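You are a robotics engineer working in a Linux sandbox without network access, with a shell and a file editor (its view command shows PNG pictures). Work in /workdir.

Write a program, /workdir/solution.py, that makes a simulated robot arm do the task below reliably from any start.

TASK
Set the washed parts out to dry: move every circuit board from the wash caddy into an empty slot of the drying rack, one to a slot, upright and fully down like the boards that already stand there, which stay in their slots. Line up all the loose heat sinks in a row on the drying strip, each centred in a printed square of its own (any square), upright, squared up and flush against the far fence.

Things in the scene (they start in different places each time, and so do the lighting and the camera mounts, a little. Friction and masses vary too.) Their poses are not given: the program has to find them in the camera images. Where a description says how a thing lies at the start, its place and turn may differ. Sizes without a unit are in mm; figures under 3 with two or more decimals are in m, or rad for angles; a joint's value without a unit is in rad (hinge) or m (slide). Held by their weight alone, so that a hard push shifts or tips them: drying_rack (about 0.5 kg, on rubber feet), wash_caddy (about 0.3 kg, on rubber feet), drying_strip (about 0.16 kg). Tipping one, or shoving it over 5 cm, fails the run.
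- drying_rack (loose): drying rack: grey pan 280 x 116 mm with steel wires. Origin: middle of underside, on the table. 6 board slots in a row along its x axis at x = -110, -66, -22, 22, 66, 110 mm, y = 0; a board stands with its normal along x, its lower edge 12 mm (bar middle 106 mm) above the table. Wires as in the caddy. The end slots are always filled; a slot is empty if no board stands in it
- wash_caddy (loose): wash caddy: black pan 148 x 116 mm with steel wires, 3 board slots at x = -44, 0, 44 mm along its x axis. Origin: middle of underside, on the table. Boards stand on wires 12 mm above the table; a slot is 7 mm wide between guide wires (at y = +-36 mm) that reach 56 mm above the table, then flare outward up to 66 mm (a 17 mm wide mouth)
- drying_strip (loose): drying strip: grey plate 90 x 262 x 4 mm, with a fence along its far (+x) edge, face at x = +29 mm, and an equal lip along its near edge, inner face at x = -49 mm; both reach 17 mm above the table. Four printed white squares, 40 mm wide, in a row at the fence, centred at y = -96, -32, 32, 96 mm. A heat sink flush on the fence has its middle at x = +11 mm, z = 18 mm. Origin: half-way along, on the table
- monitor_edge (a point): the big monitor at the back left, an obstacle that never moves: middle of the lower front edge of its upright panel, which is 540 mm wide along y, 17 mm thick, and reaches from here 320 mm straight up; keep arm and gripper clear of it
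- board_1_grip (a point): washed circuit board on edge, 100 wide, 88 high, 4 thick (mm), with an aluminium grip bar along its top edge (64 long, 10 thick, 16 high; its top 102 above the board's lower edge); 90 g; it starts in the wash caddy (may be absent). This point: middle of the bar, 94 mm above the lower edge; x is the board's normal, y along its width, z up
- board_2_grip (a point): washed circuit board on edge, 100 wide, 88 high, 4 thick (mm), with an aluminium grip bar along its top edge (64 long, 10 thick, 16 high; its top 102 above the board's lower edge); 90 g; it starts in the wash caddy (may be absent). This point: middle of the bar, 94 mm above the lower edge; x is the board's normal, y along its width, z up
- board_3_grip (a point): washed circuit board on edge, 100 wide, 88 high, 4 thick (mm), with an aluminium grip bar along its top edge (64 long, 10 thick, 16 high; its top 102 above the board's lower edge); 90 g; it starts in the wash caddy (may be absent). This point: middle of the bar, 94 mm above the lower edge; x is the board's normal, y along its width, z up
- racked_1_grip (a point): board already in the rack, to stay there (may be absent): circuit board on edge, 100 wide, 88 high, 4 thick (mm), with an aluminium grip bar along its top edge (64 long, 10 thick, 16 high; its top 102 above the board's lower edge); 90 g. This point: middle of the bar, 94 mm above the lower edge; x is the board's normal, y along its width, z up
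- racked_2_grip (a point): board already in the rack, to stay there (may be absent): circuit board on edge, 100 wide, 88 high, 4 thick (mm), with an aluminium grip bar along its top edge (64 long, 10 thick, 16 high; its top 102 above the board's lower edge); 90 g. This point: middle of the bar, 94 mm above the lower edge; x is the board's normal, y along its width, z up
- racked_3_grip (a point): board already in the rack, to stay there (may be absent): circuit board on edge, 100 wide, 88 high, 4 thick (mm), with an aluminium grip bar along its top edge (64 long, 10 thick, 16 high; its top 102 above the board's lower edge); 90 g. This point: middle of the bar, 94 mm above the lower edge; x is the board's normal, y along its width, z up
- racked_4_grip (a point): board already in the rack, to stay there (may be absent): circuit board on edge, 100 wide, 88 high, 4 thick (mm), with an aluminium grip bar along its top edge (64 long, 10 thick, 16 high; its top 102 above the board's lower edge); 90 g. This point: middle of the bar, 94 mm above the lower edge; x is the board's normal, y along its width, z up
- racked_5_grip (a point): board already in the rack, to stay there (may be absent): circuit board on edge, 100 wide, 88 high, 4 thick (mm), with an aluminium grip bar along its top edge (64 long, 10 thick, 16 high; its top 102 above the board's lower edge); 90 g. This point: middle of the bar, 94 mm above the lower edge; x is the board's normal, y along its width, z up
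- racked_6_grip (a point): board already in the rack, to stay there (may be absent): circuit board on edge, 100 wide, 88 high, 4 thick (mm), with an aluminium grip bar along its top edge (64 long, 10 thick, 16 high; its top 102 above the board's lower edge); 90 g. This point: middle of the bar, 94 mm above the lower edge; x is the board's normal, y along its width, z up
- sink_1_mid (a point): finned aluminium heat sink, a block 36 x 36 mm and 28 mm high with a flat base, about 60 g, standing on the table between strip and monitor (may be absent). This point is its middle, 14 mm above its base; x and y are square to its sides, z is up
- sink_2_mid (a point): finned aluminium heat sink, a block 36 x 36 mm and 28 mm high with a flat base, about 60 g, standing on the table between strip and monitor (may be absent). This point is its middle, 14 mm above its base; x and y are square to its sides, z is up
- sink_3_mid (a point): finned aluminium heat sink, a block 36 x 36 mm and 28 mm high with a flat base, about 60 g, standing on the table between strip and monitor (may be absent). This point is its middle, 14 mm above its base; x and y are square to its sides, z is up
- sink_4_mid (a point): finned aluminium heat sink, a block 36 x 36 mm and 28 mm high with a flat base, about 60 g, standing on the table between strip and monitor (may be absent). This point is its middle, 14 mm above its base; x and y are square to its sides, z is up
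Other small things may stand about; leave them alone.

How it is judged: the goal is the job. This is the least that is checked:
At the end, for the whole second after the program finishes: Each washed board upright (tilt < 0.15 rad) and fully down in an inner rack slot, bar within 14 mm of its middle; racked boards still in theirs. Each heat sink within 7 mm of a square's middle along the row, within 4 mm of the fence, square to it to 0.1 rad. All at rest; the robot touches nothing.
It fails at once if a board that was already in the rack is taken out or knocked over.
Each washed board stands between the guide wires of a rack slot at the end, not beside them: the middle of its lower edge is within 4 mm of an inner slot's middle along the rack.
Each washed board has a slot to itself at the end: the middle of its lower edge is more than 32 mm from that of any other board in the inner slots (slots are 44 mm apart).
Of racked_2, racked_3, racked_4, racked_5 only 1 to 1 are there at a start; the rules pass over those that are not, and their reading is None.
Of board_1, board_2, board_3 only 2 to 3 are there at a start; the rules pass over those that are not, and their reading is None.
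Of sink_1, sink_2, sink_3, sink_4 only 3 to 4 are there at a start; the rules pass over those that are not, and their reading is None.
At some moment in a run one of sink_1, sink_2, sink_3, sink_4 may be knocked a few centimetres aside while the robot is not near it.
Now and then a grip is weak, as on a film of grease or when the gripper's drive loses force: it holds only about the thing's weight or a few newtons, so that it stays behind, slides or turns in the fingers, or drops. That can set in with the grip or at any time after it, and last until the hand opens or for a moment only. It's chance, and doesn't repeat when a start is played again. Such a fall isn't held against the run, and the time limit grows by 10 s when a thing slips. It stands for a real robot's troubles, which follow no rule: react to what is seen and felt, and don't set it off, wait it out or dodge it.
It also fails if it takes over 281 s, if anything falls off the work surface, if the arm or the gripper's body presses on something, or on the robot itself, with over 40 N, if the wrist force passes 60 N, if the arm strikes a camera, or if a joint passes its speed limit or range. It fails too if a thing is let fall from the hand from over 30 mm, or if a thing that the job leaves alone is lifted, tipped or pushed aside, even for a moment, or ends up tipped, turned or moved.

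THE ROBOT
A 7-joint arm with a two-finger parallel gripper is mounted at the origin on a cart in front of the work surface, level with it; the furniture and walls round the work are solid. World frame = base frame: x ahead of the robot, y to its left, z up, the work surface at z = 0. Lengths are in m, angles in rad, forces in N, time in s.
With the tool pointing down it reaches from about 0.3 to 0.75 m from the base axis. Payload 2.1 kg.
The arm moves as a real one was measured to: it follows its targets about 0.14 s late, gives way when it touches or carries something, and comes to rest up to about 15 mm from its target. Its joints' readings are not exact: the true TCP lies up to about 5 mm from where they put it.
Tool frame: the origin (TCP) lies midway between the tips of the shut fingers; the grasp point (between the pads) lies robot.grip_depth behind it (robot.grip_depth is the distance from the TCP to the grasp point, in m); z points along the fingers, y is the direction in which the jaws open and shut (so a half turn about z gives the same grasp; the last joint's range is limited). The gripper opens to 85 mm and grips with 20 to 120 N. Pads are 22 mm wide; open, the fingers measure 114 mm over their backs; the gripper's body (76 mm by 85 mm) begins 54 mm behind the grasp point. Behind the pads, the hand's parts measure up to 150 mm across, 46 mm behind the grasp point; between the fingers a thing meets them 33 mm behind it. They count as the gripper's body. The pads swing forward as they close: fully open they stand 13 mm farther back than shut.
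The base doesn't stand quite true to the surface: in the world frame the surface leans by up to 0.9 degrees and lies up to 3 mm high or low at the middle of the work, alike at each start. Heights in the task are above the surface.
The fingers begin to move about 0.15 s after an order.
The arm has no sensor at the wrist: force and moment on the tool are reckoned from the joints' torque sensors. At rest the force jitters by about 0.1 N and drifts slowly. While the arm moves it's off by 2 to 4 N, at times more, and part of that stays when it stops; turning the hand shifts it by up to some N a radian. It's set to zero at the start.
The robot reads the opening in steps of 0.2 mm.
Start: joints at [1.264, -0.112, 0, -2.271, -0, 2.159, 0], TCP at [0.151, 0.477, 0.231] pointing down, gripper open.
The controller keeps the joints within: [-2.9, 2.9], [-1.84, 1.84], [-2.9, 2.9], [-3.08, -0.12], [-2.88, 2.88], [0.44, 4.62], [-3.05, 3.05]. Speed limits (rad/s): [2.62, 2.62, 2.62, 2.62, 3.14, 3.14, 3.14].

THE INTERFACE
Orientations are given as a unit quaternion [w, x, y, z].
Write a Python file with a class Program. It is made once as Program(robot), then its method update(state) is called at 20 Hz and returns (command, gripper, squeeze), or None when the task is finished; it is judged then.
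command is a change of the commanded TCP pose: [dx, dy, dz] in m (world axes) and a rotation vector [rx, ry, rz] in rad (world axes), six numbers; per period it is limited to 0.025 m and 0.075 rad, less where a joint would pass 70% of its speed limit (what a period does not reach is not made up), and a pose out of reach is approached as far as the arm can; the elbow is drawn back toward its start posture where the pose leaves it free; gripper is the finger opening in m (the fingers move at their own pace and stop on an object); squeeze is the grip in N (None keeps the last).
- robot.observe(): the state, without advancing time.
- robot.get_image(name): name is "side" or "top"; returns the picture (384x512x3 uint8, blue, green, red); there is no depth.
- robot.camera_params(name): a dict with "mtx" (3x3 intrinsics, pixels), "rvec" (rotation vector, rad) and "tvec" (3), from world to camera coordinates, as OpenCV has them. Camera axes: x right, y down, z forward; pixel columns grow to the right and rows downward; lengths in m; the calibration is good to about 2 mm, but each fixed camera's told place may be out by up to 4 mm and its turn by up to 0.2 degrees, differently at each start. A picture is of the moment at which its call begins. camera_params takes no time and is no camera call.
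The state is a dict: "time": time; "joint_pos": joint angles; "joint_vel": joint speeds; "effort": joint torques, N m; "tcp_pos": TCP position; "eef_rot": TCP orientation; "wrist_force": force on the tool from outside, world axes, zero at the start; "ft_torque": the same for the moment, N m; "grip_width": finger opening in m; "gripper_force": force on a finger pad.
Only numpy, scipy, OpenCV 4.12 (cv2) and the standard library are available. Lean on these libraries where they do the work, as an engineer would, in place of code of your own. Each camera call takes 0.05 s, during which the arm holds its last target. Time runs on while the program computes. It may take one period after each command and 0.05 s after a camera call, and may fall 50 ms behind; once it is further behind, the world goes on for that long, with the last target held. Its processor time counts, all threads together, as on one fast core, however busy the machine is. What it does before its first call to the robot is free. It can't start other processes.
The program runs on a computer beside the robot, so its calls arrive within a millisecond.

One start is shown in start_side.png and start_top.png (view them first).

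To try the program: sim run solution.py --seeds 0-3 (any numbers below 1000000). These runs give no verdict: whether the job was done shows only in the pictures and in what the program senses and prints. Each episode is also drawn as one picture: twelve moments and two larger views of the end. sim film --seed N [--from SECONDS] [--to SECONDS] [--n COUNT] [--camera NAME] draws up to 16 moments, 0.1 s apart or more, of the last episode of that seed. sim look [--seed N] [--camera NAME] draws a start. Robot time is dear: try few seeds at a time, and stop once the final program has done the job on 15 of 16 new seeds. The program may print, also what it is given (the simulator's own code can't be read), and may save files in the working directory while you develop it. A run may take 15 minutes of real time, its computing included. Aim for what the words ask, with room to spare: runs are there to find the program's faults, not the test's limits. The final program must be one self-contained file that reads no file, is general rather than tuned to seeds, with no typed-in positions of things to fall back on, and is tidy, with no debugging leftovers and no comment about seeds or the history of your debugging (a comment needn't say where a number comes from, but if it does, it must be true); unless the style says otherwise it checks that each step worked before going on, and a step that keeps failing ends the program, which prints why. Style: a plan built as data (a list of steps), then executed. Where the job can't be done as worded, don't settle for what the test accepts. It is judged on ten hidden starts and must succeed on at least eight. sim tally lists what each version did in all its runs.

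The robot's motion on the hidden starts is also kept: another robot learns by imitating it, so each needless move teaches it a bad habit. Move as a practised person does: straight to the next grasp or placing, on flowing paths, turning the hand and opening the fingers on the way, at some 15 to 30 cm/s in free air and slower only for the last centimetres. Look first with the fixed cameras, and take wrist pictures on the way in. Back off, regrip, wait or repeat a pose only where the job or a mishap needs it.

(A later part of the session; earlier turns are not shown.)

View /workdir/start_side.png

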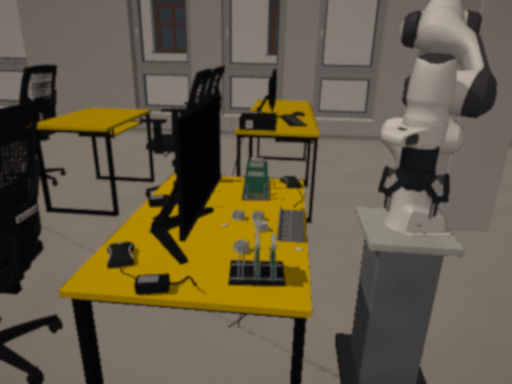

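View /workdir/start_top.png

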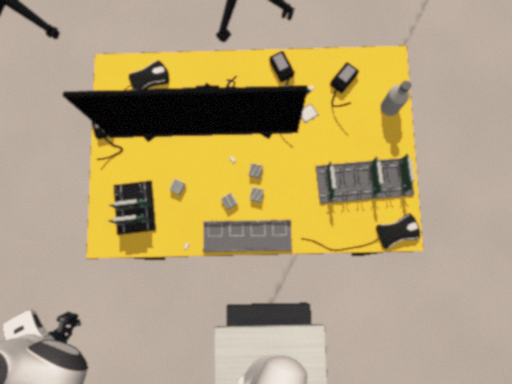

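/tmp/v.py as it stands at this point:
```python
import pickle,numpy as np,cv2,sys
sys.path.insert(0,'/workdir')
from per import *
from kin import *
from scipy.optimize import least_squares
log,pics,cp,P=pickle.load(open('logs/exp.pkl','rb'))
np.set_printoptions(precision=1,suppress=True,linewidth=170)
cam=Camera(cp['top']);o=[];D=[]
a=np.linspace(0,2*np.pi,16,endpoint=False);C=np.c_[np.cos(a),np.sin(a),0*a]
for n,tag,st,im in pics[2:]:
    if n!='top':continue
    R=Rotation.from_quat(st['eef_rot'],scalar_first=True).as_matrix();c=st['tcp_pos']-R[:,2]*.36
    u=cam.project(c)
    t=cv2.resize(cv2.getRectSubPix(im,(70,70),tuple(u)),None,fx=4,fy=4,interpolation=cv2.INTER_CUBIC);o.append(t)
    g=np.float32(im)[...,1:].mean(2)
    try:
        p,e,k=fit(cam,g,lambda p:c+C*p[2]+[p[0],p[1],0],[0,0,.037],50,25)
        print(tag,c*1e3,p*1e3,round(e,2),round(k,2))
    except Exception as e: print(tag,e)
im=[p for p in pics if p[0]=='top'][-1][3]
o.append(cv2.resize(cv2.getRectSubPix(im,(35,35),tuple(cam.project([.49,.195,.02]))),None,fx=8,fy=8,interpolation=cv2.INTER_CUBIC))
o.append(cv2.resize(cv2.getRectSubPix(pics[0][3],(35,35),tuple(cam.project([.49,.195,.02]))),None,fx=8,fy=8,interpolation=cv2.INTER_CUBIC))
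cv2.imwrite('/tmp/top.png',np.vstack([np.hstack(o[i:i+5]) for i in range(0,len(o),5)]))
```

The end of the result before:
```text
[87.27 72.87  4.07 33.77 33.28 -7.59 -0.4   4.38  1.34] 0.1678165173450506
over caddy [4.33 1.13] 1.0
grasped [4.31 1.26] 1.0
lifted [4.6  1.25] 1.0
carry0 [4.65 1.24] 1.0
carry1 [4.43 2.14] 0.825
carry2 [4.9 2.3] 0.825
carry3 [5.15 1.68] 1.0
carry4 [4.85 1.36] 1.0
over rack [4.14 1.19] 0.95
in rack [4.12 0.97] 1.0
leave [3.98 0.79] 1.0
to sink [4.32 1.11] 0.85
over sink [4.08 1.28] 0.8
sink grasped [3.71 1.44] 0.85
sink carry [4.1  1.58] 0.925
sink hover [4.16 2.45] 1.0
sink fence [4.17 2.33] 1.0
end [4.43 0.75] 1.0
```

```bash
cd /workdir; cat > solution.py <<'E'
"""Set washed circuit boards into the drying rack and line up heat sinks on the drying strip.

The scene is measured in the top camera's picture by fitting the outlines of the known shapes.
A plan (a list of steps) is built from it and executed, and rebuilt when a look shows a change.
All poses are in the top camera's version of the world; the dark cap on the robot's wrist,
seen in the same pictures, ties the arm's readings to it.
"""
import itertools
from collections import deque, namedtuple

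import cv2
import numpy as np
from scipy.spatial.transform import Rotation

# ---------------------------------------------------------------- sizes (m, rad, s, N)
PAN_HEIGHT = 0.006
WIRE_TOP = 0.066
BAR_TOP = 0.114                  # of a board that stands in a slot
RACK_SIZE, CADDY_SIZE, STRIP_SIZE = (0.280, 0.116), (0.148, 0.116), (0.090, 0.262)
RACK_SLOTS = (-0.110, -0.066, -0.022, 0.022, 0.066, 0.110)
CADDY_SLOTS = (-0.044, 0.0, 0.044)
SQUARES = (-0.096, -0.032, 0.032, 0.096)
PLATE_TOP, FENCE_TOP = 0.004, 0.017
FLUSH_X = 0.011                  # middle of a sink at the fence, in the strip's frame
PLATE_X = -0.010                 # middle of the plate, in the strip's frame
SINK_WIDTH, SINK_HEIGHT = 0.036, 0.028
BAR_THICKNESS = 0.010

BOARD_GRIP_Z = 0.089             # TCP height that puts the pads on the bar of a standing board
SINK_GRIP_Z = 0.009              # TCP height above the base of a gripped sink
BOARD_OPENING, SINK_OPENING = 0.030, 0.060
SQUEEZE = 50.0

PERIOD = 0.05
CRUISE, CLIMB, TURN_RATE = 0.28, 0.22, 1.1
LOOKOUT = np.array([0.27, 0.35, 0.20])   # TCP position at which the arm hides nothing on the table

# Modified Denavit-Hartenberg parameters (a, d, alpha) of the arm.
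DH = [(0, 0.333, 0), (0, 0, -np.pi / 2), (0, 0.316, np.pi / 2), (0.0825, 0, np.pi / 2),
      (-0.0825, 0.384, -np.pi / 2), (0, 0, np.pi / 2), (0.088, 0, np.pi / 2)]


class Mishap(Exception):
    """A step did not work; the message says why."""


# ---------------------------------------------------------------- geometry
def rot_z(angle):
    c, s = np.cos(angle), np.sin(angle)
    return np.array([[c, -s, 0], [s, c, 0], [0, 0, 1.0]])


def wrap(angle, period):
    return (angle + period / 2) % period - period / 2


def cuboid(size, low, high, x=0.0):
    """Corners of a box that is centred on (x, 0)."""
    return np.array(list(itertools.product((x - size[0] / 2, x + size[0] / 2),
                                           (-size[1] / 2, size[1] / 2), (low, high))))


def place(points, pose):
    """Points given in the frame of a pose (x, y, yaw), in the world."""
    return np.asarray(points) @ rot_z(pose[2]).T + [pose[0], pose[1], 0]


def compose(pose, x, y=0.0, yaw=0.0):
    return np.r_[place([x, y, 0], pose)[:2], pose[2] + yaw]


def relative(pose, frame):
    return np.r_[(np.subtract(pose[:2], frame[:2]) @ rot_z(frame[2])[:2, :2]), pose[2] - frame[2]]


def block(pose, size, height):
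    """An upright box as a row: x, y, yaw, half sizes, and the height of its top (or bottom)."""
    return [pose[0], pose[1], pose[2], size[0] / 2, size[1] / 2, height]


def gap(a, b):
    """Sideways separation of blocks (broadcast), negative where they overlap."""
    dx, dy = b[..., 0] - a[..., 0], b[..., 1] - a[..., 1]
    c, s = abs(np.cos(a[..., 2] - b[..., 2])), abs(np.sin(a[..., 2] - b[..., 2]))
    gaps = []
    for p, q in ((a, b), (b, a)):
        ux, uy = np.cos(p[..., 2]), np.sin(p[..., 2])
        gaps.append(abs(dx * ux + dy * uy) - p[..., 3] - q[..., 3] * c - q[..., 4] * s)
        gaps.append(abs(dy * ux - dx * uy) - p[..., 4] - q[..., 3] * s - q[..., 4] * c)
    return np.max(gaps, axis=0)


def link_frames(joints):
    frame, frames = np.eye(4), []
    for (a, d, alpha), q in zip(DH, joints):
        c, s, ca, sa = np.cos(q), np.sin(q), np.cos(alpha), np.sin(alpha)
        frame = frame @ np.array([[c, -s, 0, a], [s * ca, c * ca, -sa, -sa * d],
                                  [s * sa, c * sa, ca, ca * d], [0, 0, 0, 1]])
        frames.append(frame)
    return np.array(frames)


def hand_blocks(poses, opening, load=()):
    """The hand's parts at TCP poses (x, y, z, yaw), as blocks with the heights of their bottoms."""
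    finger = opening / 2 + 0.0075
    parts = np.array([block((0, finger, 0), (0.022, 0.015), 0.0),
                      block((0, -finger, 0), (0.022, 0.015), 0.0),
                      block((0, 0, 0), (0.036, opening + 0.060), 0.036),          # finger links
                      block((0, 0, 0), (0.040, 0.112 + 0.45 * opening), 0.052),   # knuckles
                      block((0, 0, 0), (0.076, 0.085), 0.070),                    # body
                      block((0, 0, 0), (0.096, 0.096), 0.160),                    # flange
                      block((0.046, -0.046, -np.pi / 4), (0.056, 0.056), 0.190),  # its handle
                      *load])
    x, y, z, yaw = np.atleast_2d(poses).T[:4, :, None]
    blocks = np.tile(parts, (len(x), 1, 1))
    blocks[..., 0] = x + np.cos(yaw) * parts[:, 0] - np.sin(yaw) * parts[:, 1]
    blocks[..., 1] = y + np.sin(yaw) * parts[:, 0] + np.cos(yaw) * parts[:, 1]
    blocks[..., 2] += yaw
    blocks[..., 5] += z
    return blocks


def clearance(pose, opening, obstacles):
    """The least sideways gap between the hand and the obstacles that reach up to its parts."""
    hand, obstacles = hand_blocks(pose, opening)[0][:, None], np.array(obstacles)[None]
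    return np.where(hand[..., 5] < obstacles[..., 5] + 0.003, gap(hand, obstacles), 1.0).min()


# ---------------------------------------------------------------- pictures
class Camera:
    def __init__(self, params):
        self.matrix = np.asarray(params["mtx"], float)
        self.rotation = cv2.Rodrigues(np.asarray(params["rvec"], float))[0]
        self.translation = np.ravel(params["tvec"])
        self.centre = -self.rotation.T @ self.translation
        self.shift = np.zeros(2)         # correction of the told calibration, in pixels

    def project(self, points):
        q = (np.asarray(points) @ self.rotation.T + self.translation) @ self.matrix.T
        return q[..., :2] / q[..., 2:] + self.shift

    def draw(self, mask, points, margin=0):
        """Mark in a mask the convex outline of points, grown by a margin in pixels."""
        hull = cv2.convexHull(np.int32(self.project(points) * 16))
        cv2.fillConvexPoly(mask, hull, 1, shift=4)
        if margin:
            cv2.polylines(mask, [hull], True, 1, 2 * margin, shift=4)


def sample(image, pixels):
    """Values of an image at an array of pixel positions."""
    pixels = np.float32(pixels)
    flat = pixels if pixels.ndim == 3 else pixels.reshape(1, -1, 2)
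    values = cv2.remap(image, flat, None, cv2.INTER_LINEAR, borderMode=cv2.BORDER_REPLICATE)
    return values.reshape(pixels.shape[:-1] + image.shape[2:])


class Picture:
    """One image, with the colour measures the fits use and a mask of what the arm hides."""

    def __init__(self, camera, image, joints):
        self.camera, self.image = camera, np.float32(image)
        self.frames = link_frames(joints)
        self.blue, self.green, self.red = cv2.split(self.image)
        yellow = (self.red + self.green) / 2 - self.blue
        table = self.image[::4, ::4][yellow[::4, ::4] > 0.8 * np.percentile(yellow[::4, ::4], 97)]
        blue, green, red = np.median(table, axis=0)
        self.light = (green + red) / 2
        self.yellow = yellow / (self.light - blue)      # 1 on the lit table, 0 on grey things
        self.hidden = self._arm_mask()

    def _arm_mask(self):
        origin, axis = self.frames[:, :3, 3], self.frames[:, :3, 2]
        limbs = [(origin[1], origin[2], 0.095), (origin[3] + 0.05 * axis[3], origin[3] - 0.05 * axis[3], 0.085),
                 (origin[3], (origin[3] + origin[4]) / 2, 0.085),
                 ((origin[3] + origin[4]) / 2, origin[4] - 0.08 * axis[5], 0.065),
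                 (origin[4] - 0.08 * axis[5], origin[4] + 0.01 * axis[5], 0.062),
                 (origin[6] - 0.05 * axis[6], origin[6] + 0.08 * axis[6], 0.058),
                 (origin[6] + 0.08 * axis[6], origin[6] + 0.08 * axis[6] + self.frames[6, :3, :2] @ [0.05, 0.05], 0.045),
                 (origin[6] + 0.21 * axis[6] - 0.04 * self.frames[6, :3, 1],
                  origin[6] + 0.21 * axis[6] + 0.04 * self.frames[6, :3, 1], 0.045),
                 (origin[6] + 0.08 * axis[6], origin[6] + 0.26 * axis[6], 0.048)]
        mask = np.zeros(self.image.shape[:2], np.uint8)
        for start, end, radius in limbs:
            points = np.linspace(start, end, 6)
            depths = (points - self.camera.centre) @ self.camera.rotation[2]
            for pixel, depth in zip(self.camera.project(points), depths):
                cv2.circle(mask, (int(pixel[0]), int(pixel[1])), int(self.camera.matrix[0, 0] * radius / depth), 1, -1)
        return mask

    def shows(self, points):
        return not sample(self.hidden, self.camera.project(points)).any()

    def masking(self, shapes, margin):
        """The arm's mask with the outlines of further shapes added."""
        mask = self.hidden.copy()
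        for points in shapes:
            self.camera.draw(mask, points, margin)
        return mask


def outline(camera, points):
    """Samples on the convex outline of points: weights that mix them, and outward pixel normals."""
    pixels = camera.project(points)
    hull = cv2.convexHull(np.float32(pixels), returnPoints=False).ravel()
    weights, normals = [], []
    for a, b in zip(hull, np.roll(hull, -1)):
        edge = pixels[b] - pixels[a]
        length = np.hypot(*edge)
        if length < 3.5:
            continue
        along = np.linspace(1.5, length - 1.5, int(length / 1.5)) / length
        weight = np.zeros((len(along), len(points)))
        weight[:, a], weight[:, b] = 1 - along, along
        normal = np.array([edge[1], -edge[0]]) / length
        weights.append(weight)
        normals.append(np.tile(normal * np.sign(normal @ (pixels[a] - pixels.mean(0))), (len(along), 1)))
    return np.vstack(weights), np.vstack(normals)


Fit = namedtuple("Fit", "params support")
PROFILE = np.arange(-2.5, 2.6, 0.5)


def fit_outline(camera, feature, model, params, contrast, ignore=None, rounds=6, damping=100.0):
    """Adjust params until the outline of model(params) lies where the feature image rises outward.

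    The support is the share of the outline at which such an edge was found close to it.
    """
    params = np.array(params, float)
    for _ in range(rounds):
        weights, normals = outline(camera, model(params))
        pixels = camera.project(weights @ model(params))
        profiles = sample(feature, pixels[:, None] + PROFILE[:, None] * normals[:, None])
        outside = profiles[:, -2:].mean(1)
        rise = outside - profiles[:, :2].mean(1)
        usable = rise > contrast
        if ignore is not None:
            usable &= sample(ignore, pixels) == 0
        if usable.sum() < 6:
            return Fit(params, 0.0)
        covered = np.clip((outside[:, None] - profiles) / np.maximum(rise, contrast)[:, None], 0, 1)
        offsets = (covered.mean(1) - 0.5) * 0.5 * len(PROFILE)
        slopes = np.stack([((camera.project(weights @ model(params + 1e-4 * unit)) - pixels) * normals).sum(1)
                           for unit in np.eye(len(params))], axis=1) / 1e-4
        trust = weight = usable * np.clip(rise / np.percentile(rise[usable], 70), 0, 1) ** 2
        for _ in range(3):
            weighted = slopes.T * weight
            step = np.linalg.solve(weighted @ slopes + damping * np.eye(len(params)), weighted @ offsets)
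            misfit = offsets - slopes @ step
            weight = trust / (1 + (misfit / 0.3) ** 2)
        params += step
    return Fit(params, float((usable & (abs(misfit) < 0.6)).mean()))


# ---------------------------------------------------------------- the scene
CELL = 0.003
GRID = np.stack(np.meshgrid(np.arange(0.30, 0.99, CELL), np.arange(-0.60, 0.60, CELL), [0.0],
                            indexing="ij"), axis=-1)[:, :, 0]
SINK = cuboid((SINK_WIDTH, SINK_WIDTH), 0, SINK_HEIGHT)
BOARD = np.vstack([cuboid((0.004, 0.100), 0.012, 0.100), cuboid((BAR_THICKNESS, 0.064), 0.098, BAR_TOP)])
RACK = cuboid(RACK_SIZE, 0, PAN_HEIGHT)
CADDY = cuboid(CADDY_SIZE, 0, PAN_HEIGHT)
STRIP = np.vstack([cuboid(STRIP_SIZE, 0, PLATE_TOP, PLATE_X),
                   cuboid((0.001, STRIP_SIZE[1]), 0, FENCE_TOP, PLATE_X + STRIP_SIZE[0] / 2 - 0.0005)])
_AROUND = np.linspace(0, 2 * np.pi, 14, endpoint=False)
WRIST_CAP = np.c_[0.088 + 0.0338 * np.cos(_AROUND), 0.0729 - 0.0076 * np.cos(_AROUND), 0.0333 * np.sin(_AROUND)]


def find_rectangle(occupied, size, yaws):
    """The pose of the rectangle that best fits a free-standing patch in a map on GRID."""
    inner = (int(size[1] / CELL) | 1, int(size[0] / CELL) | 1)
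    outer = (inner[0] + 8, inner[1] + 8)
    best = (-1.0, None)
    for yaw in yaws:
        turn = cv2.getRotationMatrix2D((occupied.shape[1] / 2, occupied.shape[0] / 2), -np.degrees(yaw), 1)
        turned = cv2.warpAffine(occupied, turn, occupied.shape[::-1], borderValue=1)
        inside = cv2.boxFilter(turned, -1, inner, normalize=False)
        ring = cv2.boxFilter(turned, -1, outer, normalize=False) - inside
        _, score, _, peak = cv2.minMaxLoc(inside / np.prod(inner) - ring / (np.prod(outer) - np.prod(inner)))
        if score > best[0]:
            column, row = cv2.invertAffineTransform(turn) @ [*peak, 1]
            best = (score, np.r_[GRID[0, 0, :2] + CELL * np.array([row, column]), yaw])
    return best


def find_bar(picture, slot):
    """The pose of the bright grip bar of a board in a slot, and how much it stands out."""
    across, along = np.arange(-0.024, 0.0241, 0.001), np.arange(-0.064, 0.0641, 0.002)
    points = np.stack(np.meshgrid(across, along, [BAR_TOP], indexing="ij"), axis=-1)[:, :, 0]
    patch = sample(picture.blue, picture.camera.project(place(points, slot))) / picture.light
    mean = cv2.blur(patch, (29, 5))
    ridge = (mean[10:-10] - np.maximum(mean[:-20], mean[20:]))[:, 16:-16]
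    row, column = np.add(np.unravel_index(ridge.argmax(), ridge.shape), (10, 16))

    def middle(profile, positions):
        weight = np.clip((profile - profile.min()) / np.ptp(profile) - 0.55, 0, 0.3)
        return weight @ positions / weight.sum()

    rows = slice(row - 10, row + 11)
    x = middle(patch[rows, column - 12:column + 13].mean(1), across[rows])
    y = middle(patch[row - 1:row + 2].mean(0), along)
    return compose(slot, x, y), ridge.max()


def cap_offset(picture, guess):
    """Where the camera sees the wrist, less where the joint readings put it (x, y), or None."""
    frame = picture.frames[5]
    rim = WRIST_CAP @ frame[:3, :3].T + frame[:3, 3]
    fit = fit_outline(picture.camera, picture.green / picture.light, lambda p: rim + [p[0], p[1], 0],
                      guess, 0.15, rounds=10)
    return fit.params if fit.support > 0.55 and np.hypot(*fit.params) < 0.02 else None


class Scene:
    """What is known of the things on the table; each look updates the parts that are in view."""

    def __init__(self, picture):
        self.grid = picture.camera.project(GRID + [0, 0, PAN_HEIGHT])
        occupied = np.float32(sample(picture.yellow, self.grid) < 0.3)
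        turns = np.arange(-0.5, 0.51, 0.05)
        poses = []
        for name, size, yaw in (("rack", RACK_SIZE, np.pi / 2), ("caddy", CADDY_SIZE, 0), ("strip", STRIP_SIZE, 0)):
            score, pose = find_rectangle(occupied, size, yaw + turns)
            if score < 0.6:
                raise Mishap(f"the {name} was not found")
            poses.append(pose)
        self.rack, self.caddy, self.strip = poses[0], poses[1], compose(poses[2], -PLATE_X)
        self.monitor = self._find_monitor(picture)
        self.washed = {}         # caddy slot -> pose of the board's bar
        self.racked = {}         # rack slot -> pose of the board's bar
        self.loose = []          # poses of the sinks that still have to be lined up
        self.lined = {}          # square -> pose of its sink
        self.clutter = np.zeros_like(picture.hidden)
        self._fit_fixtures(picture, rounds=12)
        self.update(picture)
        parts = picture.masking(self._shapes() + [place(SINK, pose) for pose in self.loose], 3)
        self.clutter = np.uint8((picture.yellow < 0.4) & (parts == 0))
        self.clutter_points = GRID[sample(self.clutter, self.grid) > 0]

    def _find_monitor(self, picture):
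        """The panel as a block, from where its lower and upper edges fall on the table."""
        dark = np.uint8(sample(picture.image.max(axis=2), self.grid) < 0.33 * picture.light)
        _, labels, stats, _ = cv2.connectedComponentsWithStats(cv2.morphologyEx(dark, cv2.MORPH_OPEN, np.ones((9, 9))))
        panel = labels == 1 + stats[1:, cv2.CC_STAT_AREA].argmax()
        panel &= panel.sum(0) > 0.9 * np.median(panel.sum(0)[panel.any(0)])
        columns = np.flatnonzero(panel.any(0))
        eye = picture.camera.centre
        near = GRID[0, 0, 0] + CELL * (np.median(panel.argmax(0)[columns]) - 0.5) - eye[0]
        far = near + CELL * np.median(panel.sum(0)[columns])
        scale = min(1.0, (0.320 * far + 0.017 * eye[2]) / (far - near) / eye[2])
        right = eye[1] + (GRID[0, columns[0], 1] - eye[1]) * scale
        return block((eye[0] + near * scale + 0.0085, right + 0.26, 0), (0.017, 0.56), eye[2] * (1 - scale) + 0.33)

    def _shapes(self):
        boards = [place(BOARD, pose) for pose in (*self.washed.values(), *self.racked.values())]
        return boards + [place(RACK, self.rack), place(CADDY, self.caddy), place(STRIP, self.strip)]

    def _fit_fixtures(self, picture, rounds):
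        slots = [compose(self.rack, x) for x in RACK_SLOTS] + [compose(self.caddy, x) for x in CADDY_SLOTS]
        ignore = picture.masking([place(BOARD, pose) for pose in slots], 2)
        for name, shape in (("rack", RACK), ("caddy", CADDY), ("strip", STRIP)):
            pose = getattr(self, name)
            if picture.shows(place(shape, pose)):
                fit = fit_outline(picture.camera, picture.yellow, lambda p: place(shape, p), pose, 0.25, ignore, rounds)
                if fit.support > 0.3:
                    setattr(self, name, fit.params)

    def _find_loose_sinks(self, picture):
        known = picture.masking(self._shapes(), 1) | self.clutter
        grey = np.uint8((picture.yellow < 0.3) & (picture.blue > 0.3 * picture.light) & (known == 0))
        patches = sample(grey, self.grid) * np.uint8(GRID[..., 0] < self.monitor[0])
        sinks = []
        while True:
            _, radius, _, (column, row) = cv2.minMaxLoc(cv2.distanceTransform(patches, cv2.DIST_L2, 5))
            if radius * CELL < 0.013:
                return sinks
            if radius * CELL > 0.028:
                cv2.floodFill(patches, None, (column, row), 0)
                continue
            cv2.circle(patches, (column, row), int(0.026 / CELL), 0, -1)
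            eye = picture.camera.centre
            seed = GRID[row, column] + (eye - GRID[row, column]) * (SINK_HEIGHT / 2 - PAN_HEIGHT) / eye[2]
            fit = max((fit_outline(picture.camera, picture.yellow, lambda p: place(SINK, p),
                                   [seed[0], seed[1], yaw], 0.25, known, damping=3.0) for yaw in (-0.52, 0.0, 0.52)),
                      key=lambda f: f.support)
            if fit.support > 0.5 and picture.shows(place(SINK, fit.params)):
                sinks.append(fit.params)

    def update(self, picture):
        self._fit_fixtures(picture, rounds=4)
        for boards, holder, slots in ((self.washed, self.caddy, CADDY_SLOTS), (self.racked, self.rack, RACK_SLOTS)):
            for index, x in enumerate(slots):
                if picture.shows(place(BOARD, compose(holder, x))):
                    pose, contrast = find_bar(picture, compose(holder, x))
                    boards.pop(index, None)
                    if contrast > 0.1:
                        boards[index] = pose
        seen = self._find_loose_sinks(picture)
        self.loose = seen + [pose for pose in self.loose if not picture.shows(place(SINK, pose))
                             and all(np.hypot(*(pose - other)[:2]) > 0.03 for other in seen)]

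    def free_slots(self):
        return [index for index in range(1, len(RACK_SLOTS) - 1) if index not in self.racked]

    def square(self, index):
        return compose(self.strip, FLUSH_X, SQUARES[index])

    def obstacles(self):
        blocks = [block(self.rack, (RACK_SIZE[0] - 0.04, 0.08), WIRE_TOP), block(self.rack, RACK_SIZE, 0.012),
                  block(self.caddy, (CADDY_SIZE[0] - 0.04, 0.08), WIRE_TOP), block(self.caddy, CADDY_SIZE, 0.012),
                  block(compose(self.strip, 0.032), (0.006, STRIP_SIZE[1]), FENCE_TOP),
                  block(compose(self.strip, -0.052), (0.006, STRIP_SIZE[1]), FENCE_TOP)]
        blocks += [block(pose, (BAR_THICKNESS, 0.100), BAR_TOP) for pose in (*self.washed.values(), *self.racked.values())]
        blocks += [block(pose, (SINK_WIDTH,) * 2, SINK_HEIGHT + PLATE_TOP) for pose in (*self.loose, *self.lined.values())]
        return blocks

    def surroundings(self, pose):
        """Everything that the hand has to miss when it reaches down at a pose."""
        near = self.clutter_points[np.hypot(*(self.clutter_points[:, :2] - pose[:2]).T) < 0.07]
        return self.obstacles() + [self.monitor] + [block(point, (CELL, CELL), 0.025) for point in near]


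# ---------------------------------------------------------------- motion
class Stroke:
    """A smooth change of pose (x, y, z, yaw, pitch); overlapping strokes add up to a flowing path."""

    def __init__(self, change, start, span, ramp, bow=0.0):
        self.change, self.start, self.bow = np.array(change, float), start, bow
        self.span, self.ramp = max(span, ramp), ramp     # span: the time it would take at top speed
        self.end = start + self.span + ramp

    def at(self, time):
        def ramped(t):
            u = np.clip(t / self.ramp, 0, 1)
            return self.ramp * (u - np.sin(np.pi * u) / np.pi) / 2 + np.maximum(t - self.ramp, 0)
        time = np.asarray(time, float) - self.start
        done = (ramped(time) - ramped(time - self.span)) / self.span
        pose = np.multiply.outer(done, self.change)
        pose[..., 0] -= self.bow * 4 * done * (1 - done)
        return pose


def vertical(height, start, speed, ramp=0.35):
    return Stroke([0, 0, height, 0, 0], start, abs(height) / speed, ramp)


def attitude(pose):
    return Rotation.from_euler("ZYX", [pose[3], pose[4], np.pi])


class Arm:
    """Follows a sum of strokes, with feedback against the joints' friction."""

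    LAG = 0.19
    GAINS = (1.1, 4.0, 0.06)     # proportional, integral, derivative
    FRICTION = np.array([0.003, 0.0025, 0.002, 0.002, 0.008, 0.002, 0.012])   # rad of lead per joint
    EXTRA_LAG = np.array([-0.045, 0.02, -0.045, 0.02, 0.0, 0.04, -0.025])     # s, beyond LAG

    def __init__(self, state):
        self.state, self.clock = state, 0.0
        self.offset, self.wanted_offset = np.zeros(2), np.zeros(2)
        self.base, self.strokes = self.pose, []
        self.sent_position, self.sent_attitude = state["tcp_pos"].copy(), self._attitude()
        self.integral, self.error = np.zeros(6), np.zeros(6)
        self.forces = deque(maxlen=12)

    def _attitude(self):
        return Rotation.from_quat(self.state["eef_rot"], scalar_first=True)

    @property
    def pose(self):
        yaw, pitch, _ = self._attitude().as_euler("ZYX")
        return np.r_[self.state["tcp_pos"] + np.r_[self.offset, 0], yaw, pitch]

    @property
    def goal(self):
        return self.base + sum(stroke.change for stroke in self.strokes)

    @property
    def remaining(self):
        """Time until the hand comes to rest."""
        return max([stroke.end + self.LAG for stroke in self.strokes], default=0.0) - self.clock

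    def planned(self, time):
        return self.base + sum((stroke.at(time) for stroke in self.strokes), np.zeros(np.shape(time) + (5,)))

    def sense(self, state):
        self.clock += min(state["time"] - self.state["time"], 2 * PERIOD)
        self.state = state

    def push(self):
        """The force on the hand beyond its recent level, which holds the sensing's bias."""
        if len(self.forces) < 6:
            return np.zeros(3)
        return self.state["wrist_force"] - np.median(list(self.forces)[:-3], axis=0)

    def halt(self):
        """Stop where the hand is, and ease off what it presses on."""
        self.base, self.strokes = self.goal, []
        self.base[:3] = self.pose[:3]
        self.integral[2] = max(self.integral[2], 0.0)
        self.error[:] = 0

    def brake(self):
        """Come to rest smoothly on the way."""
        past, now = self.planned([self.clock - PERIOD, self.clock])
        speed = (now - past) / PERIOD
        self.base = now - speed * 0.45
        self.strokes = [Stroke(speed * 0.6, self.clock - 0.6, 0.6, 0.3)]

    def command(self):
        for stroke in [s for s in self.strokes if s.end < self.clock - 0.4]:
            self.base = self.base + stroke.change
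            self.strokes.remove(stroke)
        self.forces.append(self.state["wrist_force"])
        self.offset += np.clip(self.wanted_offset - self.offset, -0.0008, 0.0008)
        path = self.planned(self.clock - np.array([0, 0.05, 0.15, self.LAG - 0.07, self.LAG, self.LAG + 0.07]))
        path[:, :2] -= self.offset
        due = path[3:].mean(0)
        error = np.r_[due[:3] - self.state["tcp_pos"], (attitude(due) * self._attitude().inv()).as_rotvec()]
        self.integral = np.clip(self.integral + self.GAINS[1] * PERIOD * error, -0.025, 0.025)
        lead = self.GAINS[0] * error + self.integral + self.GAINS[2] * (error - self.error) / PERIOD
        self.error = error

        frames = link_frames(self.state["joint_pos"])
        axes = frames[:, :3, 2]
        jacobian = np.vstack([np.cross(axes, self.state["tcp_pos"] - frames[:, :3, 3]).T, axes.T])
        velocity = (path[1] - path[2]) / 0.1
        rates = np.linalg.pinv(jacobian) @ np.r_[velocity[:3], 0, 0, velocity[3]]
        lead += jacobian @ (self.FRICTION * np.tanh(rates / 0.01) + self.EXTRA_LAG * rates)

        shift = path[0, :3] + lead[:3] - self.sent_position
        turn = (Rotation.from_rotvec(lead[3:]) * attitude(path[0]) * self.sent_attitude.inv()).as_rotvec()
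        shift *= min(1, 0.0245 / (np.linalg.norm(shift) + 1e-9))
        turn *= min(1, 0.074 / (np.linalg.norm(turn) + 1e-9))
        self.sent_position = self.sent_position + shift
        self.sent_attitude = Rotation.from_rotvec(turn) * self.sent_attitude
        return np.r_[shift, turn]


def route(arm, scene, target, descent, opening, load=()):
    """Send the hand over the obstacles to a target (x, y, yaw), and down there.

    descent lists (height, speed) stages. Rising, crossing and sinking overlap as far as the
    obstacles allow. Returns the clock times at which the crossing begins and ends.
    """
    start = arm.goal
    change = np.r_[target[:2] - start[:2], 0, target[2] - start[3], -start[4]]
    distance = np.hypot(*change[:2])
    span = max(distance / CRUISE, abs(change[3]) / TURN_RATE, abs(change[4]) / TURN_RATE)
    obstacles = np.array(scene.obstacles())
    for bow in np.arange(0, 0.101, 0.02):
        crossing = Stroke(change, 0, span, 0.6 if distance > 0.1 else 0.45, bow)
        times = np.arange(0, crossing.end + PERIOD, PERIOD)
        path = crossing.at(times) + start * [1, 1, 0, 1, 1]
        hand = hand_blocks(path, opening, load)
        room = gap(hand, np.array(scene.monitor)).min(1)
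        if room.min() >= min(0.02, room[0], room[-1]) - 0.002:
            break
    close = gap(hand[:, :, None], obstacles) < 0.009
    floor = np.where(close, obstacles[:, 5] - hand[:, :, None, 5] + 0.012, 0).max((1, 2))
    lever = [1, 1, 0, 0.05, 0.1]
    floor[np.linalg.norm((path - path[0]) * lever, axis=1) < 0.002] = 0
    floor[np.linalg.norm((path - path[-1]) * lever, axis=1) < 0.002] = 0

    top = max(floor.max() + 0.008, start[2], descent[0][0])
    rise = vertical(top - start[2], 0, CLIMB)
    delays = np.arange(0, rise.end + PERIOD, PERIOD / 2)
    heights = start[2] + rise.at(delays[:, None] + times)[..., 2]
    delay = delays[(heights >= floor).all(1).argmax()]

    stages, height, begin = [], top, 0.0
    for level, speed in descent:
        stages.append(vertical(level - height, begin, speed))
        height, begin = level, begin + stages[-1].span
    begins = np.arange(max(0, crossing.end - stages[0].end), crossing.end + PERIOD, PERIOD / 2)
    heights = start[2] + rise.at(delay + times)[..., 2] + sum(s.at(times - begins[:, None])[..., 2] for s in stages)
    begin = max(delay + begins[(heights >= floor).all(1).argmax()], rise.span)

    for stroke, after in [(rise, 0), (crossing, delay)] + [(stage, begin) for stage in stages]:
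        arm.strokes.append(Stroke(stroke.change, arm.clock + after + stroke.start, stroke.span, stroke.ramp, stroke.bow))
    return arm.clock + delay + arm.LAG, arm.clock + delay + crossing.end + arm.LAG


# ---------------------------------------------------------------- the plan
Step = namedtuple("Step", "action target")


def make_plan(scene):
    """The steps that remain. Boards and sinks take turns: the way back from the rack passes the
    sinks, and while the arm is at the caddy or the rack the top camera can see them."""
    slots = scene.free_slots()
    boards = [[Step("pick_board", board), Step("rack_board", slot)]
              for board, slot in zip(sorted(scene.washed, reverse=True), slots)]
    squares = [index for index in range(len(SQUARES)) if index not in scene.lined]
    sinks = [[Step("pick_sink", pose), Step("line_up_sink", square)]
             for pose, square in zip(sorted(scene.loose, key=lambda p: p[1]), squares)]
    return boards, sinks


class Program:
    def __init__(self, robot):
        self.robot = robot
        self.cameras = {name: Camera(robot.camera_params(name)) for name in ("top", "side")}
        self.arm = Arm(robot.observe())
        self.opening = 0.085
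        self.scene = None
        self.grip_height = 0.0
        self.script = self.run()

    def update(self, state):
        self.arm.sense(state)
        try:
            next(self.script)
        except StopIteration:
            return None
        self.arm.sense(self.robot.observe())
        return self.arm.command(), self.opening, SQUEEZE

    def run(self):
        self.scene = Scene(self.picture("top"))
        self.picture("side")
        boards, sinks = make_plan(self.scene)
        turns = (sinks, boards) if len(sinks) > len(boards) else (boards, sinks)
        plan = [step for pair in itertools.zip_longest(*turns, fillvalue=[]) for job in pair for step in job]
        for step in plan + [Step("inspect", None)]:
            print(f"{self.arm.state['time']:.1f} {step}")
            try:
                yield from getattr(self, step.action)(step.target)
            except Mishap as mishap:
                print(f"{self.arm.state['time']:.1f} {mishap}")
                self.arm.brake()
                yield from self.wait(0.5)
                self.opening = self.arm.state["grip_width"] + 0.015
                yield from self.wait(0.5)
                yield from self.inspect(None)
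                return

    # ------------------------------------------------------------ sensing
    def picture(self, name):
        joints = self.robot.observe()["joint_pos"]
        return Picture(self.cameras[name], self.robot.get_image(name), joints)

    def calibrate(self):
        """Take a top picture and line the arm's readings up with it."""
        picture = self.picture("top")
        offset = cap_offset(picture, self.arm.wanted_offset)
        if offset is not None:
            self.arm.wanted_offset = offset
        return picture

    def look(self):
        self.scene.update(self.picture("top"))

    def check_hold(self, thickness):
        if abs(self.arm.state["grip_width"] - thickness) > 0.004:
            raise Mishap(f"the part is not in the fingers (opening {1000 * self.arm.state['grip_width']:.0f} mm)")

    # ------------------------------------------------------------ moves
    def wait(self, duration):
        end = self.arm.clock + duration
        while self.arm.clock < end - 1e-6:
            yield

    def follow(self, until, held=None, limit=12.0):
        """Let the arm move until a clock time; True if it stopped early on something below it."""
        while self.arm.clock < until:
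            if held:
                self.check_hold(held)
            if self.arm.push()[2] > limit:
                self.arm.halt()
                return True
            yield
        return False

    def finish(self, held=None, limit=12.0, early=0.0):
        return (yield from self.follow(self.arm.clock + self.arm.remaining - early, held, limit))

    def close(self, thickness):
        self.opening = 0.0
        end = self.arm.clock + 1.2
        while self.arm.state["gripper_force"] < 10 and self.arm.clock < end:
            yield
        yield
        self.check_hold(thickness)
        self.grip_height = self.arm.pose[2]

    def release(self, opening):
        self.opening = opening
        end = self.arm.clock + 1.0
        while self.arm.state["grip_width"] < opening - 0.006 and self.arm.clock < end:
            yield

    def approach(self, target, descent, opening):
        """Fly the empty hand to a grasp, setting the fingers on the way; returns when it is nearly above it."""
        leaving, above = route(self.arm, self.scene, target, descent, opening)
        blocked = yield from self.follow(leaving + 0.25)
        self.opening = opening
        if blocked or (yield from self.follow(above - 0.45)):
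            raise Mishap("the hand met something on its way")
        self.calibrate()
        yield

    # ------------------------------------------------------------ steps
    def pick_board(self, slot):
        bar = self.scene.washed[slot]
        yield from self.approach(compose(bar, 0, 0, np.pi / 2), [(BAR_TOP + 0.012, CLIMB), (BOARD_GRIP_Z, 0.08)], BOARD_OPENING)
        if (yield from self.finish(limit=8.0, early=0.15)):
            raise Mishap("a finger landed on a board")
        self.opening = 0.0
        yield
        self.picture("side")
        yield
        self.look()
        yield from self.close(BAR_THICKNESS)
        self.scene.washed.pop(slot, None)

    def rack_board(self, index):
        slot = compose(self.scene.rack, RACK_SLOTS[index])
        seated = self.grip_height
        mouth = seated + WIRE_TOP - 0.012
        load = [block((0, 0, 0), (0.104, 0.012), 0.012 - seated - 0.015)]
        _, above = route(self.arm, self.scene, compose(slot, 0, 0, -np.pi / 2),
                         [(mouth + 0.015, CLIMB), (seated + 0.008, 0.07), (seated - 0.010, 0.025)], BAR_THICKNESS, load)
        blocked = yield from self.follow(above - 0.55, BAR_THICKNESS)
        self.calibrate()
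        yield from self.follow(above - 0.3, BAR_THICKNESS)
        self.picture("side")
        yield from self.follow(above + 0.3, BAR_THICKNESS)
        touched = yield from self.finish(BAR_THICKNESS, limit=4.0)
        print("  board down", touched, (self.arm.pose[2] - seated) * 1000, relative(self.arm.pose[[0, 1, 3]], slot) * 1000, self.arm.offset * 1000)
        if blocked or self.arm.pose[2] > seated + 0.03:
            raise Mishap("the board did not go into its slot")
        self.opening = BOARD_OPENING
        yield
        self.look()
        yield from self.release(BOARD_OPENING)
        self.scene.racked[index] = slot

    def pick_sink(self, expected):
        sink = min(self.scene.loose, key=lambda pose: np.hypot(*(pose - expected)[:2]))
        others = [b for b in self.scene.surroundings(sink) if np.hypot(*(b[:2] - sink[:2])) > 0.001]
        options = []
        for turn in wrap(sink[2] - self.scene.strip[2], np.pi / 2) + np.pi / 2 * np.arange(-1, 2):
            for opening in (SINK_OPENING, 0.050):
                yaw = self.scene.strip[2] + turn
                room = clearance([sink[0], sink[1], SINK_GRIP_Z, yaw], opening, others)
                options.append((0.003 * abs(turn) - min(room, 0.012) - 0.5 * opening, yaw, opening, room))
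        _, yaw, opening, room = min(options)
        print("  grasp", yaw, opening, room)
        yield from self.approach(np.r_[sink[:2], yaw], [(SINK_HEIGHT + 0.010, CLIMB), (SINK_GRIP_Z, 0.08)], opening)
        self.picture("side")
        if (yield from self.finish(limit=8.0, early=0.15)):
            raise Mishap("a finger landed on a sink")
        yield from self.close(SINK_WIDTH)
        self.scene.loose = [pose for pose in self.scene.loose if pose is not sink]

    def line_up_sink(self, index):
        square = self.scene.square(index)
        resting = self.grip_height + PLATE_TOP
        load = [block((0, 0, 0), (SINK_WIDTH, SINK_WIDTH), -self.grip_height)]
        _, above = route(self.arm, self.scene, compose(square, -0.011), [(resting + 0.005, 0.15)], SINK_WIDTH, load)
        yield from self.follow(above - 0.3, SINK_WIDTH)
        self.calibrate()
        yield from self.finish(SINK_WIDTH, limit=6.0, early=0.4)
        self.arm.strokes.append(Stroke(np.r_[rot_z(square[2])[:2, 0] * 0.013, 0, 0, 0], self.arm.clock, 0.35, 0.3))
        self.arm.strokes.append(vertical(-0.014, self.arm.clock + 0.35, 0.02, 0.2))
        touched = yield from self.finish(SINK_WIDTH, limit=3.5)
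        print("  sink down", touched, (self.arm.pose[2] - resting) * 1000, relative(self.arm.pose[[0, 1, 3]], square) * 1000, self.arm.offset * 1000)
        yield from self.release(0.048)
        self.scene.lined[index] = square

    def inspect(self, _):
        route(self.arm, self.scene, np.r_[LOOKOUT[:2], self.arm.goal[3]], [(LOOKOUT[2], CLIMB)], self.opening)
        yield from self.finish()
        self.look()
        yield
        self.picture("side")
E
cat > wrap.py <<'E'


import pickle as _pk, time as _tm, traceback as _tb, builtins as _b
np.set_printoptions(precision=3, suppress=True, linewidth=160)
_Base = Program
_out=[]
def print(*a):
    _out.append(' '.join(map(str,a))); _b.print(*a)
class _Robot:
    def __init__(s, r): s.r=r; s.pics=[]; s.grip_depth=r.grip_depth; s.p=None
    def observe(s): return s.r.observe()
    def camera_params(s,n): return s.r.camera_params(n)
    def get_image(s,n):
        st=s.r.observe(); im=s.r.get_image(n); s.pics.append((n,st,im,len(_out),s.p.arm.offset.copy())); return im
class Program(_Base):
    def __init__(s, robot):
        s._r=_Robot(robot); s._r.p=s; s._log=[]; super().__init__(s._r)
        s._id='%05d'%(int(abs(robot.camera_params('top')['tvec'][1])*1e7)%100000); _b.print('log',s._id)
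    def _save(s):
        _pk.dump(dict(log=s._log,pics=s._r.pics,out=_out,cams={c:s._r.camera_params(c) for c in('top','side')}),open('/workdir/logs/%s.pkl'%s._id,'wb'))
    def update(s, st):
        t=_tm.process_time()
        try: r=super().update(st)
        except Exception:
            _b.print(_tb.format_exc()); r=None
        s._log.append((st,s.arm.error.copy(),s.opening,_tm.process_time()-t,len(_out),s.arm.pose))
        if r is None: s._save()
        return r
E
cat > t_static.py <<'E'
import pickle,glob,time
from solution import *
np.set_printoptions(precision=1,suppress=True,linewidth=170)
for f in sorted(glob.glob('data/d*')):
    d=pickle.load(open(f,'rb'));t=time.time()
    p=Picture(Camera(d['top_p']),d['top'][0],d['state']['joint_pos']);t1=time.time();s=Scene(p);t2=time.time();s.update(p);t3=time.time()
    print(f,'%.3f %.3f %.3f'%(t1-t,t2-t1,t3-t2),np.array(s.monitor)*1e3,len(s.loose),np.array(s.loose).ravel()*1e3)
    for h,sl in((s.caddy,CADDY_SLOTS),(s.rack,RACK_SLOTS)):
        print('   ',[ (lambda b:'%.2f(%.1f %.1f)'%(b[1],*relative(b[0],compose(h,x))[:2]*1e3))(find_bar(p,compose(h,x))) for x in sl])
L,pics,cp,P=pickle.load(open('logs/exp.pkl','rb'));o=[]
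for n,tag,st,im in pics[::2][1::2]:
    p=Picture(Camera(cp[n]),im,st['joint_pos']);im=im.copy();cv2.drawContours(im,cv2.findContours(p.hidden,1,1)[0],-1,(0,0,255));o.append(im);print(tag,(lambda x:x if x is None else x*1e3)(cap_offset(p,[0,0])))
cv2.imwrite('/tmp/m.png',np.vstack([np.hstack(o[i:i+3]) for i in (0,3,6)]))
E
python3 t_static.py
```

View /tmp/m.png

```text
data/d00.pkl 0.003 0.099 0.028 [723.1 162.9   0.    8.5 280.  383.4] 4 [ 606.   266.9 -347.   566.3  -72.1 -367.7  587.9  160.4  257.6  615.8   -8.2 -415.6]
    ['0.03(-13.4 -30.3)', '0.66(0.5 -3.5)', '0.65(0.5 3.4)']
    ['0.55(-0.2 -2.6)', '0.02(0.9 22.1)', '0.38(-0.8 -2.6)', '0.02(-11.4 21.7)', '0.01(-15.8 22.6)', '0.49(-0.6 2.5)']
data/d01.pkl 0.002 0.101 0.029 [724.8 161.7   0.    8.5 280.  377.3] 4 [ 579.   173.4 -165.8  587.6  -60.   279.8  586.5   29.5 -337.4  594.3  247.  -226.2]
    ['0.03(8.2 -48.1)', '0.61(0.4 2.1)', '0.62(-0.0 -2.2)']
    ['0.52(-0.5 2.0)', '0.07(-8.3 21.7)', '0.46(-0.7 0.4)', '0.01(-11.9 25.0)', '0.01(13.1 -13.6)', '0.37(-0.8 3.6)']
data/d02.pkl 0.001 0.096 0.028 [713.5 163.2   0.    8.5 280.  397.7] 4 [ 577.5  238.8   54.4  540.   131.  -257.3  522.2   27.1 -294.5  595.8  -20.5 -325.3]
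    ['0.54(0.6 1.6)', '0.56(0.5 -0.4)', '0.56(0.4 1.4)']
    ['0.52(-1.3 0.5)', '0.03(-2.7 17.9)', '0.02(-4.4 17.0)', '0.01(-6.2 18.3)', '0.22(-2.9 3.9)', '0.22(-3.1 5.5)']
data/d03.pkl 0.001 0.093 0.024 [708.5 169.9   0.    8.5 280.  404.3] 3 [  542.1    35.1 -1115.2   556.6   206.3  -267.5   569.2   137.5    42.1]
    ['0.54(0.8 -1.9)', '0.52(0.9 1.7)', '0.51(0.5 -3.6)']
    ['0.44(-1.0 2.2)', '0.45(-1.3 -0.8)', '0.01(10.8 15.4)', '0.01(-3.5 14.3)', '0.01(3.0 18.2)', '0.23(-3.1 1.1)']
data/d04.pkl 0.001 0.094 0.024 [713.9 165.5   0.    8.5 280.  385.8] 3 [ 540.8  183.  -311.3  562.5   89.6   61.7  569.6   10.5 -437. ]
    ['0.62(1.1 0.5)', '0.63(0.8 1.4)', '0.64(0.5 -6.0)']
    ['0.59(-0.2 2.2)', '0.04(-2.9 21.9)', '0.03(-5.4 17.8)', '0.03(-7.6 21.2)', '0.30(-1.8 -1.5)', '0.28(-2.0 0.7)']
data/d05.pkl 0.001 0.097 0.028 [714.3 165.9   0.    8.5 280.  391.7] 4 [512.5 -22.4 -33.2 523.1 216.  250.3 538.8 150.1 330.8 548.3  62.5 248.5]
    ['0.63(0.9 -4.4)', '0.03(5.5 -27.5)', '0.63(0.3 -2.1)']
    ['0.61(-1.2 4.1)', '0.53(-0.5 0.1)', '0.02(11.4 25.8)', '0.03(-8.4 19.0)', '0.01(-9.2 18.6)', '0.32(-2.7 -0.3)']
data/d06.pkl 0.001 0.098 0.029 [720.2 164.5   0.    8.5 280.  382.7] 4 [ 590.8  218.2  -80.5  611.8   22.4   59.4  560.8   89.4  303.4  614.2  -51.  -111.6]
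    ['0.62(1.0 -4.4)', '0.62(0.8 2.9)', '0.61(0.8 3.0)']
    ['0.52(-2.0 3.9)', '0.03(0.2 22.5)', '0.04(-4.8 20.7)', '0.23(-3.3 2.5)', '0.05(-7.2 21.0)', '0.22(-2.7 3.4)']
data/d07.pkl 0.001 0.093 0.023 [723.7 161.8   0.    8.5 280.  372. ] 3 [ 570.9  262.7 -344.   539.1  -43.2 -586.1  565.7   92.   270.6]
    ['0.65(0.5 -7.5)', '0.66(0.5 2.5)', '0.66(0.3 0.7)']
    ['0.59(-1.5 0.3)', '0.04(2.8 20.3)', '0.02(-9.4 21.7)', '0.36(-2.2 0.8)', '0.04(-7.9 19.3)', '0.34(-2.2 -1.8)']
data/d08.pkl 0.002 0.090 0.023 [722.4 161.8   0.    8.5 280.  374.2] 3 [ 558.7  261.8   33.1  550.4  111.7 -167.4  554.1   44.1   54.6]
    ['0.64(1.1 1.1)', '0.62(0.9 0.4)', '0.65(0.7 -2.2)']
    ['0.61(-1.3 -3.0)', '0.01(14.7 19.4)', '0.02(-9.1 20.8)', '0.29(-2.7 -1.6)', '0.04(-7.0 19.8)', '0.29(-2.4 -1.1)']
data/d09.pkl 0.001 0.091 0.023 [725.6 164.9   0.    8.5 280.  382.2] 3 [ 601.9  143.5 -369.5  527.5  255.7  314.3  575.    30.1 -443.8]
    ['0.67(1.1 4.1)', '0.65(2.0 -0.5)', '0.02(-6.4 -39.3)']
    ['0.57(-1.5 1.9)', '0.42(-2.4 1.8)', '0.04(3.1 22.9)', '0.02(-6.9 21.8)', '0.03(-6.5 21.3)', '0.24(-3.2 2.0)']
over caddy [ 6.  -2.5]
lifted [ 6.3 -2.5]
carry1 [ 4.9 -2. ]
carry3 [ 2.9 -2. ]
over rack [ 1.3 -2.2]
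leave [ 1.4 -2.8]
over sink [ 3.8 -2.9]
sink carry [ 4.  -2.4]
sink fence [ 5.  -1.3]
```

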